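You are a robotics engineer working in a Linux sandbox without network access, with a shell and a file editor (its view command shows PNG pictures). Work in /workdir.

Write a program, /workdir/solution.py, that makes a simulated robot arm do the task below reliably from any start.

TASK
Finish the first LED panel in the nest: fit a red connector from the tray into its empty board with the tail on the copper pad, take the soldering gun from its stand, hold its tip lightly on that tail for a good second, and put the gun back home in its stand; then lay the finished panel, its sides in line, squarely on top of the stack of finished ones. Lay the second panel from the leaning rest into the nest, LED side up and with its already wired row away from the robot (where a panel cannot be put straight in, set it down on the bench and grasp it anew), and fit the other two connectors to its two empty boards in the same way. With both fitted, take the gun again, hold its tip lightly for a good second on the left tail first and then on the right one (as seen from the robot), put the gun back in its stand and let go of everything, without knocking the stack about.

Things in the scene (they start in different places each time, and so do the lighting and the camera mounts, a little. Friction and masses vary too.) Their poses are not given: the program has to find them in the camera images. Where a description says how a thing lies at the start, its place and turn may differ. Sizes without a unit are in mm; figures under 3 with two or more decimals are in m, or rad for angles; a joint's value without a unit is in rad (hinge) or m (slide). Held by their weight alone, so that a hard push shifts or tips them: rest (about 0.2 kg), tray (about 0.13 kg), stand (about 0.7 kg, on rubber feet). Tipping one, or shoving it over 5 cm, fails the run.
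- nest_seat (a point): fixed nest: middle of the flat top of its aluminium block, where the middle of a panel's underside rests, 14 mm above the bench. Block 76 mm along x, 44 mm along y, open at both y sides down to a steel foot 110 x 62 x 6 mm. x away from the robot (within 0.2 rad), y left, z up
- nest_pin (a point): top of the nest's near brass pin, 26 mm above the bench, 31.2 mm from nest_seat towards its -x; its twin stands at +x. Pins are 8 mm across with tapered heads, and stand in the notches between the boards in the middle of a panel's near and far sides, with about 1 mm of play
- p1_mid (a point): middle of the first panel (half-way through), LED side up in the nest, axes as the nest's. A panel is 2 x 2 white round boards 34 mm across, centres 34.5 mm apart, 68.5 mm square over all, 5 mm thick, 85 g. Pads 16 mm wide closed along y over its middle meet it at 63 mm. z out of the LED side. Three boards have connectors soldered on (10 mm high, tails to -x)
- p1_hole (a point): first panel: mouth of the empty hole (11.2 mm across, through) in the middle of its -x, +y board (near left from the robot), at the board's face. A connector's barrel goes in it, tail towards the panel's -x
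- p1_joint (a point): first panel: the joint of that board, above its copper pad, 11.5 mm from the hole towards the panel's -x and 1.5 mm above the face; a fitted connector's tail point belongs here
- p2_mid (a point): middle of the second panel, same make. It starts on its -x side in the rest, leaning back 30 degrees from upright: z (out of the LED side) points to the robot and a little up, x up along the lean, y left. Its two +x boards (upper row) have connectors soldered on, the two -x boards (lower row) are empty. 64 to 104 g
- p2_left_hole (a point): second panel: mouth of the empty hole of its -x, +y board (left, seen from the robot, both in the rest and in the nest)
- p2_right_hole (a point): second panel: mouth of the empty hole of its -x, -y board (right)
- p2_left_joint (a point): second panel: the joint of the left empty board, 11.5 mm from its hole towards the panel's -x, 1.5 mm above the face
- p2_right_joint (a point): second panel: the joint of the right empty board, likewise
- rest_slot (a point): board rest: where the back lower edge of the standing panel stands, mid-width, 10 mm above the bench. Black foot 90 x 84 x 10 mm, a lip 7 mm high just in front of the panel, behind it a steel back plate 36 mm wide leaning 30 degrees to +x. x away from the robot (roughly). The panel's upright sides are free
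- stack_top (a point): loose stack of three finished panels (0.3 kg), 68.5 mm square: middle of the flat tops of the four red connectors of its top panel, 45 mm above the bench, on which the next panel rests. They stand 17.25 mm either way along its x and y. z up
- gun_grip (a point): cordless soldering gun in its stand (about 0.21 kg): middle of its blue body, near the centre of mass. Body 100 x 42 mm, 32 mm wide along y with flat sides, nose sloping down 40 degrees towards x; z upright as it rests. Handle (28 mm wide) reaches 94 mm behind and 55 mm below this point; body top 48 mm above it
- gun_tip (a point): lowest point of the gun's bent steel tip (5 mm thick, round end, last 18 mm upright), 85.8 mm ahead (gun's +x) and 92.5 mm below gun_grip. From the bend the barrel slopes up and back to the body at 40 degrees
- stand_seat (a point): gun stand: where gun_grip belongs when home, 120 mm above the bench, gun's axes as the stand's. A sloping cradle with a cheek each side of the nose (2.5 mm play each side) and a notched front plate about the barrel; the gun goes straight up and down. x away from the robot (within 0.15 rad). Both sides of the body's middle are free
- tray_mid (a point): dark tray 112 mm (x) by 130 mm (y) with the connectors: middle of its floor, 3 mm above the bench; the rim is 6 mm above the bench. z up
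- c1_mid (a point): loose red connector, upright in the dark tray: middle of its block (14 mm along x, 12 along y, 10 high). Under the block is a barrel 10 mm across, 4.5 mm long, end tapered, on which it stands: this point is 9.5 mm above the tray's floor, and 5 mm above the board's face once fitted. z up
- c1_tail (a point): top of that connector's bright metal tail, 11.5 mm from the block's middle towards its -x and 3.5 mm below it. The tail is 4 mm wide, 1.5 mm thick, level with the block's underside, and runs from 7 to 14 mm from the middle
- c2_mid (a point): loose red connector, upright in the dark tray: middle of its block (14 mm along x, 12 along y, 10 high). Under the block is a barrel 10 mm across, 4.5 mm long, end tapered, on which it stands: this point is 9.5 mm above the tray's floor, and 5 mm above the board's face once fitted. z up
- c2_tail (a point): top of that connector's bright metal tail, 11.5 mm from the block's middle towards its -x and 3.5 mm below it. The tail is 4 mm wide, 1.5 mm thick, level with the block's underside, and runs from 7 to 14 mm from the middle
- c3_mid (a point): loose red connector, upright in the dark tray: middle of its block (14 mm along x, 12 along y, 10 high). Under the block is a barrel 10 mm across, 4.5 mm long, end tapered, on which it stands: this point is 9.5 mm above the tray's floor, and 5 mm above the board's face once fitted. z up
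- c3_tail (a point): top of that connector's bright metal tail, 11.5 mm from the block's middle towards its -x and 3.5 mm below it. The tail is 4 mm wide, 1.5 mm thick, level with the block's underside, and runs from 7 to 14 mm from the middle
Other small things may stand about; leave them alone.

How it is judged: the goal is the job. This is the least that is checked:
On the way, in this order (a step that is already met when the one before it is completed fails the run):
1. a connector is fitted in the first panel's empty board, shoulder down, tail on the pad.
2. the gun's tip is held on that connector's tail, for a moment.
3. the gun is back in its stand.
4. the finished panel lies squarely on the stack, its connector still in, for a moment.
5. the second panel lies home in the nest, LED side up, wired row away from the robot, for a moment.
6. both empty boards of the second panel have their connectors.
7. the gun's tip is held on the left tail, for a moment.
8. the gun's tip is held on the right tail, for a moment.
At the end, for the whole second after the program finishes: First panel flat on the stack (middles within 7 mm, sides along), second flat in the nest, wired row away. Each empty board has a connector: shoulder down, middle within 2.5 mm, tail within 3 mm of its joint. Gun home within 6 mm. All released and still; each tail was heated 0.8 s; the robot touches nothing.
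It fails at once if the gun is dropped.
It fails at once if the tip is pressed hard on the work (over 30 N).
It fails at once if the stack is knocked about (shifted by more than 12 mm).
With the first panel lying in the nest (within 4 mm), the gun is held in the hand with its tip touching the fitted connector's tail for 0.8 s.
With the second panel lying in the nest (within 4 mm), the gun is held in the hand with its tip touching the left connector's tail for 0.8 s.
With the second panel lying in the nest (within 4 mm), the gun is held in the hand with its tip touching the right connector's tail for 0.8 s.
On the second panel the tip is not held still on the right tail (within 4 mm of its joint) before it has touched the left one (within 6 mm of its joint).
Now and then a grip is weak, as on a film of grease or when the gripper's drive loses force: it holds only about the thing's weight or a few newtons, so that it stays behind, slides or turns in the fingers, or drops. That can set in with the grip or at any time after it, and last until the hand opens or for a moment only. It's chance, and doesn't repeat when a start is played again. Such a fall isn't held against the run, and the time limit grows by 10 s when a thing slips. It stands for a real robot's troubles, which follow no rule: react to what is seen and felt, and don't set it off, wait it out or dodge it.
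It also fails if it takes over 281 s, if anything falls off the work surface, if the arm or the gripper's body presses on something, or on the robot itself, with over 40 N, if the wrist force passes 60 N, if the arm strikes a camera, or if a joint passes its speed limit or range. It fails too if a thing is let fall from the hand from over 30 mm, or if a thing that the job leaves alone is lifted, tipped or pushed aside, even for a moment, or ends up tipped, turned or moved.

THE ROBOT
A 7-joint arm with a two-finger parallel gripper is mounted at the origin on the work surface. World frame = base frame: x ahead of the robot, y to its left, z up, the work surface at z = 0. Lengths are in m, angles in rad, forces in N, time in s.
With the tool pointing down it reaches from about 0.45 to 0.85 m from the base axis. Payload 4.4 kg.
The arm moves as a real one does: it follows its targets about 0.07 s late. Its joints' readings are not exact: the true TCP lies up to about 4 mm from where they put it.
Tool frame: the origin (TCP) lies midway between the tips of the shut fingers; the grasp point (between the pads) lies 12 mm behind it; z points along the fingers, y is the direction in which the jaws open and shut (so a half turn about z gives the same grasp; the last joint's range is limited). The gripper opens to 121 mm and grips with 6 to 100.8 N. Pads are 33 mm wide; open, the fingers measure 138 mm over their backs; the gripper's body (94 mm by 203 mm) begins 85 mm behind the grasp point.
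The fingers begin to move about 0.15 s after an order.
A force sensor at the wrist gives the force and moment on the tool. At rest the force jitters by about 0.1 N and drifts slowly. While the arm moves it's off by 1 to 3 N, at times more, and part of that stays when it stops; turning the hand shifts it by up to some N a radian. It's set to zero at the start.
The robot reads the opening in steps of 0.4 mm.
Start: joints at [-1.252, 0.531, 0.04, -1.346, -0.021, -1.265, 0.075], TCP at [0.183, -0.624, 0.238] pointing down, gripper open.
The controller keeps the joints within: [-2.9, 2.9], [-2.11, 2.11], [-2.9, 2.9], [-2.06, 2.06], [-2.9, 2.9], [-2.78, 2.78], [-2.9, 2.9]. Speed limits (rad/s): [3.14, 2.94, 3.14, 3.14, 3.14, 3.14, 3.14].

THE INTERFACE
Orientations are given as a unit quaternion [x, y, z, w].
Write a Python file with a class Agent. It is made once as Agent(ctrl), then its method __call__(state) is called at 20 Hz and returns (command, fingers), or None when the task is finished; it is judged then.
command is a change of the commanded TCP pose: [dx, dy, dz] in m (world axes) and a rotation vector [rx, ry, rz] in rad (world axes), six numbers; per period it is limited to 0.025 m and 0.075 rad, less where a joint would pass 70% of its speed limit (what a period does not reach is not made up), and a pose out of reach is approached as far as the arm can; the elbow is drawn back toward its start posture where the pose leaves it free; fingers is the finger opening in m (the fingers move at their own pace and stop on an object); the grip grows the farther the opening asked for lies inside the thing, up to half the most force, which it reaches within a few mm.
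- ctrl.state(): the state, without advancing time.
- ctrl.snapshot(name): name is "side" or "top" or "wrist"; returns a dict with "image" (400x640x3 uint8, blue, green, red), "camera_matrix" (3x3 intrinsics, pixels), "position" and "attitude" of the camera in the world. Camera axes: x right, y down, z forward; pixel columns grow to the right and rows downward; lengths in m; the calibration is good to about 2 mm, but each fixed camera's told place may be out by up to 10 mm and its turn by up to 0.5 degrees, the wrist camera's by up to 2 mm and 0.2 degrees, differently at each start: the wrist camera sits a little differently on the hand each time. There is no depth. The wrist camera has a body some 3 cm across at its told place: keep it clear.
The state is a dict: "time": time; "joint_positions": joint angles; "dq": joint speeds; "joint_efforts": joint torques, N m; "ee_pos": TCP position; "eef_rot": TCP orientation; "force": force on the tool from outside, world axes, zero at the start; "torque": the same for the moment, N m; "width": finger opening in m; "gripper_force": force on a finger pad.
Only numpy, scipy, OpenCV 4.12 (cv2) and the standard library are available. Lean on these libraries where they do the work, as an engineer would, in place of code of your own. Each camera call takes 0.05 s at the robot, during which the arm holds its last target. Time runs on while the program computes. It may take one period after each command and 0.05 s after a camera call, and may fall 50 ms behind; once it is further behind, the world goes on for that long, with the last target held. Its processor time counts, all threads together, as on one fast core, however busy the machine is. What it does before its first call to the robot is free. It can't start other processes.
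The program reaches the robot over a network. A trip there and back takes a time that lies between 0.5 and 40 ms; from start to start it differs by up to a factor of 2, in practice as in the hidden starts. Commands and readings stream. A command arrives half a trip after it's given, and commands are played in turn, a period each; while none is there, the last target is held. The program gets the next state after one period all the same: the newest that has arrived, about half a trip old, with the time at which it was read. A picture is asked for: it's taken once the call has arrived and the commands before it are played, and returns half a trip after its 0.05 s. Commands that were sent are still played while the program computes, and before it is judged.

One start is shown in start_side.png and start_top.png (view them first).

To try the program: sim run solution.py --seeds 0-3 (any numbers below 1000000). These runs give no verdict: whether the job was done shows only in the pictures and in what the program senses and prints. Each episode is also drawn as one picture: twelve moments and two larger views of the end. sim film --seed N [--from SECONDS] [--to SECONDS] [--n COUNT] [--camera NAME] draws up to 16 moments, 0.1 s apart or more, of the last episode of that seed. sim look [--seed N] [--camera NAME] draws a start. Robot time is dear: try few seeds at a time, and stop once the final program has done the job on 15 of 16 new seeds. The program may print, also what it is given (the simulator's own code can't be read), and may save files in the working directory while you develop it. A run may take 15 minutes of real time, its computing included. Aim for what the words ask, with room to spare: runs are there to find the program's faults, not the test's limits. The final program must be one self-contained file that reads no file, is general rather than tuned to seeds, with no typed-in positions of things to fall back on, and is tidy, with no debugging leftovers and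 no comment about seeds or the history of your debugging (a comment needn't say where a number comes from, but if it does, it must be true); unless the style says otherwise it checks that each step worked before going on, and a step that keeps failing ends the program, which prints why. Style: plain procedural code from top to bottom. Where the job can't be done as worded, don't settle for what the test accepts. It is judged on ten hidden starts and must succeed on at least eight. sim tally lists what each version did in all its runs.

View /workdir/start_side.png

View /workdir/start_top.png

```bash
cd /workdir; ls -la; sim --help; sim run --help; sim film --help; sim look --help; nproc; free -g; python3 -V
```

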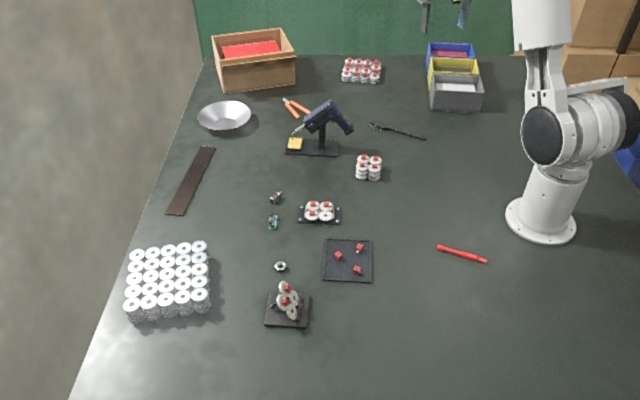

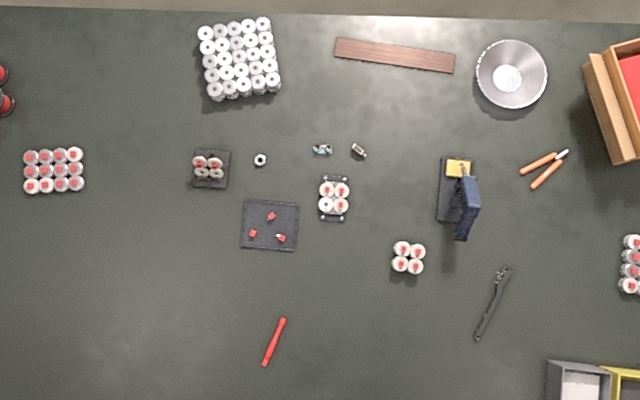

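```text
total 664
drwxr-xr-x  3 agent agent   4096 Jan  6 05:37 .
drwxr-xr-x 23 root  root    4096 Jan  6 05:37 ..
drwxr-xr-x  2 agent agent   4096 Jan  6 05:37 pics
-rw-r--r--  1 agent agent 315902 Jan  1  1970 start_side.png
-rw-r--r--  1 agent agent 344954 Jan  1  1970 start_top.png
usage: sim [-h] {run,look,film,tally} ...

positional arguments:
  {run,look,film,tally}

options:
  -h, --help            show this help message and exit
usage: sim run [-h] [--seeds SEEDS] [--film] program

positional arguments:
  program

options:
  -h, --help     show this help message and exit
  --seeds SEEDS
  --film
usage: sim film [-h] [--seed SEED] [--from START] [--to STOP] [--n N]
                [--camera CAMERA]

options:
  -h, --help       show this help message and exit
  --seed SEED
  --from START
  --to STOP
  --n N
  --camera CAMERA
usage: sim look [-h] [--seed SEED] [--camera CAMERA]

options:
  -h, --help       show this help message and exit
  --seed SEED
  --camera CAMERA
4
               total        used        free      shared  buff/cache   available
Mem:               7           0           7           0           0           7
Swap:              0           0           0
Python 3.13.15
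```

```bash
cd /workdir; for s in 1 2 3 4 5 6; do sim look --seed $s --camera top; done; sim look --seed 1 --camera wrist; sim look --seed 1; ls pics; sim tally; python3 -c "import matplotlib" ; pip list 2>/dev/null
```

```text
picture: /workdir/pics/look_1.png
picture: /workdir/pics/look_2.png
picture: /workdir/pics/look_3.png
picture: /workdir/pics/look_4.png
picture: /workdir/pics/look_5.png
picture: /workdir/pics/look_6.png
picture: /workdir/pics/look_7.png
picture: /workdir/pics/look_8.png
look_1.png
look_2.png
look_3.png
look_4.png
look_5.png
look_6.png
look_7.png
look_8.png
no runs yet
Traceback (most recent call last):
  File "<string>", line 1, in <module>
    import matplotlib
ModuleNotFoundError: No module named 'matplotlib'
```

```bash
cd /workdir; python3 -c "
import cv2,numpy as np
ims=[cv2.imread(f'pics/look_{i}.png') for i in range(1,9)]
print([i.shape for i in ims])
cv2.imwrite('m.png',np.vstack([np.hstack(ims[0:2]),np.hstack(ims[2:4]),np.hstack(ims[4:6])]))
"
```

View /workdir/m.png

View /workdir/pics/look_7.png

```text
[(400, 640, 3), (400, 640, 3), (400, 640, 3), (400, 640, 3), (400, 640, 3), (400, 640, 3), (400, 640, 3), (400, 640, 3)]
```

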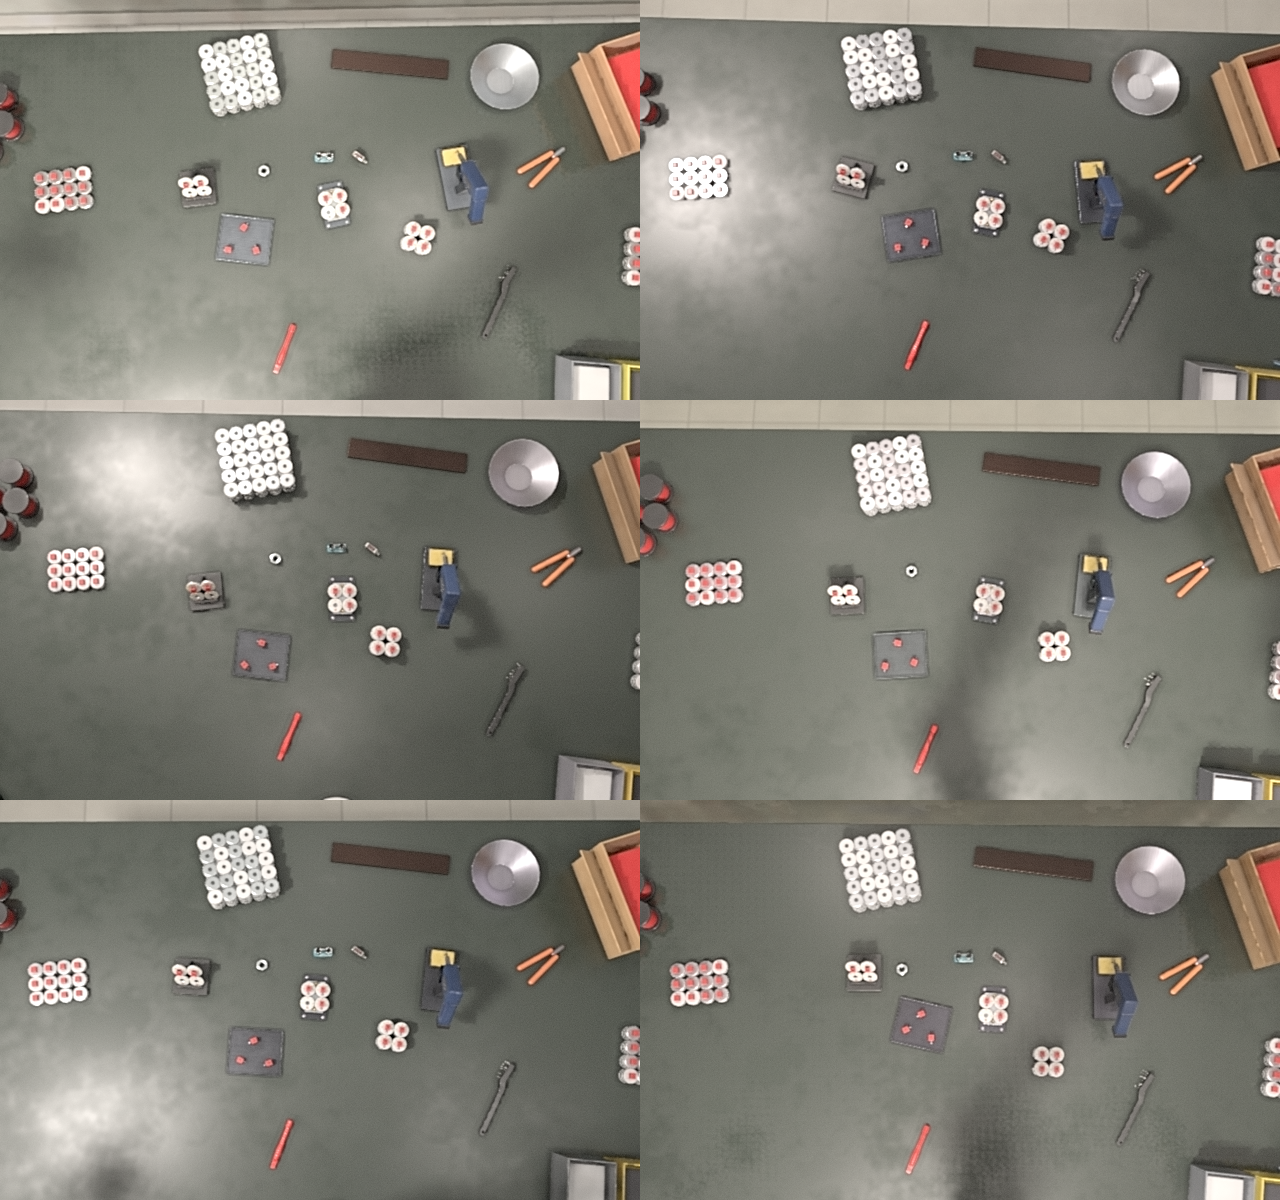

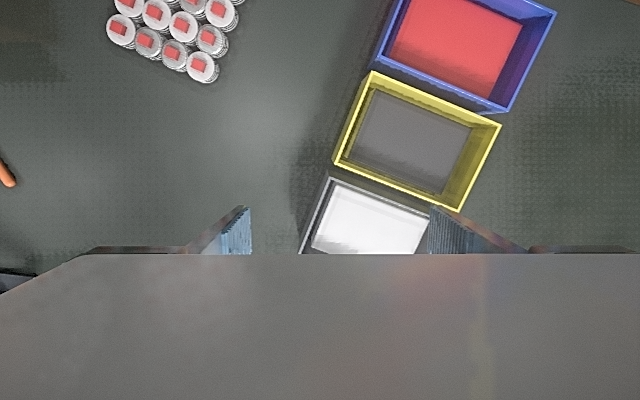

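```bash
cd /workdir; mkdir -p d; cat > p0.py <<'E'
import numpy as np, cv2, pickle
from scipy.spatial.transform import Rotation as R
np.set_printoptions(precision=4,suppress=True)
class Agent:
    def __init__(s,ctrl):
        s.c=ctrl; s.g=s.run()
    def __call__(s,st):
        s.st=st
        return next(s.g,None)
    def run(s):
        print(s.st)
        out={}
        for n in ['top','side','wrist']:
            a=s.c.snapshot(n); out[n]=a
            print(n,a['camera_matrix'],a['position'],R.from_quat(a['attitude']).as_matrix())
        Rt=R.from_quat(s.st['eef_rot']).as_matrix()
        print(Rt)
        print(Rt.T@(a['position']-s.st['ee_pos']),Rt.T@R.from_quat(a['attitude']).as_matrix())
        pickle.dump(out,open('d/p0.pkl','wb'))
        for w in [0.063,0.032,0.012,0]:
            for i in range(20):
                yield np.zeros(6),w
                print(round(s.st['time'],3),s.st['width'],s.st['gripper_force'])
            cv2.imwrite(f'd/w{int(w*1000)}.png',s.c.snapshot('wrist')['image'])
E
time sim run p0.py --seeds 0
```

```text
seed 0: ran (5.67 s)
  peaks (forces smoothed over 0.04 s; joint_speed as a share of its limit): {'wrist_N': 0.03, 'joint_speed': 0.0}
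  printed:
    {'time': 0.0, 'joint_positions': array([-1.2517,  0.5312,  0.0404, -1.3465, -0.0213, -1.2651,  0.0755]), 'dq': array([-0.0014, -0.0006, -0.0014,  0.0005,  0.0008,  0.0016, -0.0001]), 'joint_efforts': array([ -0.0551, -49.933 ,  -2.12  ,  16.7674,  -1.0464,  -0.0057,
             0.0532]), 'ee_pos': array([ 0.1826, -0.6235,  0.2382]), 'eef_rot': array([ 0.8003, -0.5996, -0.0003, -0.0003]), 'force': array([0., 0., 0.]), 'torque': array([-0.0014, -0.0009, -0.0022]), 'gripper_force': 0.0, 'width': 0.121056}
    top [[509.3176   0.     316.3051]
     [  0.     509.3176 202.4729]
     [  0.       0.       1.    ]] [0.4355 0.0329 1.2327] [[-0.0102 -0.9935  0.1135]
     [-0.9999  0.0099 -0.0028]
     [ 0.0016 -0.1135 -0.9935]]
    side [[487.5327   0.     321.7208]
     [  0.     487.5327 199.115 ]
     [  0.       0.       1.    ]] [0.5469 0.8875 0.8489] [[-0.9992 -0.0376  0.0144]
     [-0.0357  0.6618 -0.7488]
     [ 0.0186 -0.7487 -0.6626]]
    wrist [[321.079    0.     316.8486]
     [  0.     321.079  194.6117]
     [  0.       0.       1.    ]] [ 0.2165 -0.6821  0.4485] [[-0.9597 -0.2752 -0.057 ]
     [-0.281   0.9399  0.194 ]
     [ 0.0002  0.2022 -0.9794]]
    [[ 0.281  -0.9597 -0.0001]
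     [-0.9597 -0.281   0.0008]
     [-0.0008 -0.0001 -1.    ]]
    [ 0.0657 -0.016  -0.2103] [[-0.     -0.9795 -0.2014]
     [ 1.     -0.0001  0.0003]
     [-0.0004 -0.2014  0.9795]]
    0.208 0.121056 0.0
    0.258 0.121056 0.0
    0.308 0.121056 0.0
    0.358 0.117564 0.0
    0.408 0.110968 0.0
    0.458 0.103208 0.0
    0.508 0.09506 0.0
    0.558 0.086912 0.0
    0.608 0.078764 0.0
    0.658 0.070616 0.0
    0.708 0.065572 0.0
    0.758 0.06402 0.0
    0.808 0.063244 0.0
    0.858 0.063244 0.0
    0.908 0.062856 0.0
    0.958 0.062856 0.0
    1.008 0.062856 0.0
    1.058 0.062856 0.0
    1.108 0.062856 0.0
    1.158 0.062856 0.0
    1.267 0.062856 0.0
    1.317 0.062856 0.0
    1.367 0.062856 0.0
    1.417 0.059364 0.0
    1.467 0.052768 0.0
    1.517 0.045008 0.0
    1.567 0.037636 0.0
    1.617 0.033756 0.0
    1.667 0.032592 0.0
    1.717 0.032203999999999997 0.0
    1.767 0.032203999999999997 0.0
    1.817 0.032203999999999997 0.0
    1.867 0.031816 0.0
    1.917 0.031816 0.0
    1.967 0.031816 0.0
    2.017 0.031816 0.0
    2.067 0.031816 0.0
    2.117 0.031816 0.0
    2.167 0.031816 0.0
    2.217 0.031816 0.0
    2.317 0.031816 0.0
    2.367 0.031816 0.0
    2.417 0.031816 0.0
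    2.467 0.028324 0.0
    2.517 0.021728 0.0
    2.567 0.015519999999999999 0.0
    2.617 0.013192 0.0
    2.667 0.012416 0.0
    2.717 0.012028 0.0
    2.767 0.012028 0.0
    2.817 0.012028 0.0
    2.867 0.012028 0.0
    2.917 0.012028 0.0
    2.967 0.012028 0.0
    3.017 0.012028 0.0
    3.067 0.012028 0.0
    3.117 0.012028 0.0
    3.167 0.012028 0.0
    3.217 0.012028 0.0
    3.267 0.012028 0.0
    3.367 0.012028 0.0
    3.417 0.012028 0.0
    3.467 0.012028 0.0
    3.517 0.008536 0.0
    3.567 0.003104 0.0
    3.617 0.001164 0.0
    3.667 0.000388 0.0
    3.717 0.000388 0.0
    3.767 0.000388 0.0
    3.817 0.000388 0.0
    3.867 0.000388 0.0
    3.917 0.000388 0.0
    3.967 0.000388 0.0
    4.017 0.000388 0.0
    4.067 0.000388 0.0
    4.117 0.000388 0.0
    4.167 0.000388 0.0
    4.217 0.000388 0.0
    4.267 0.000388 0.0
    4.317 0.000388 0.0
seed 0 drawn, picture: /workdir/pics/film_1_0.png
1 run

real	0m12.477s
user	0m0.037s
sys	0m0.005s
```

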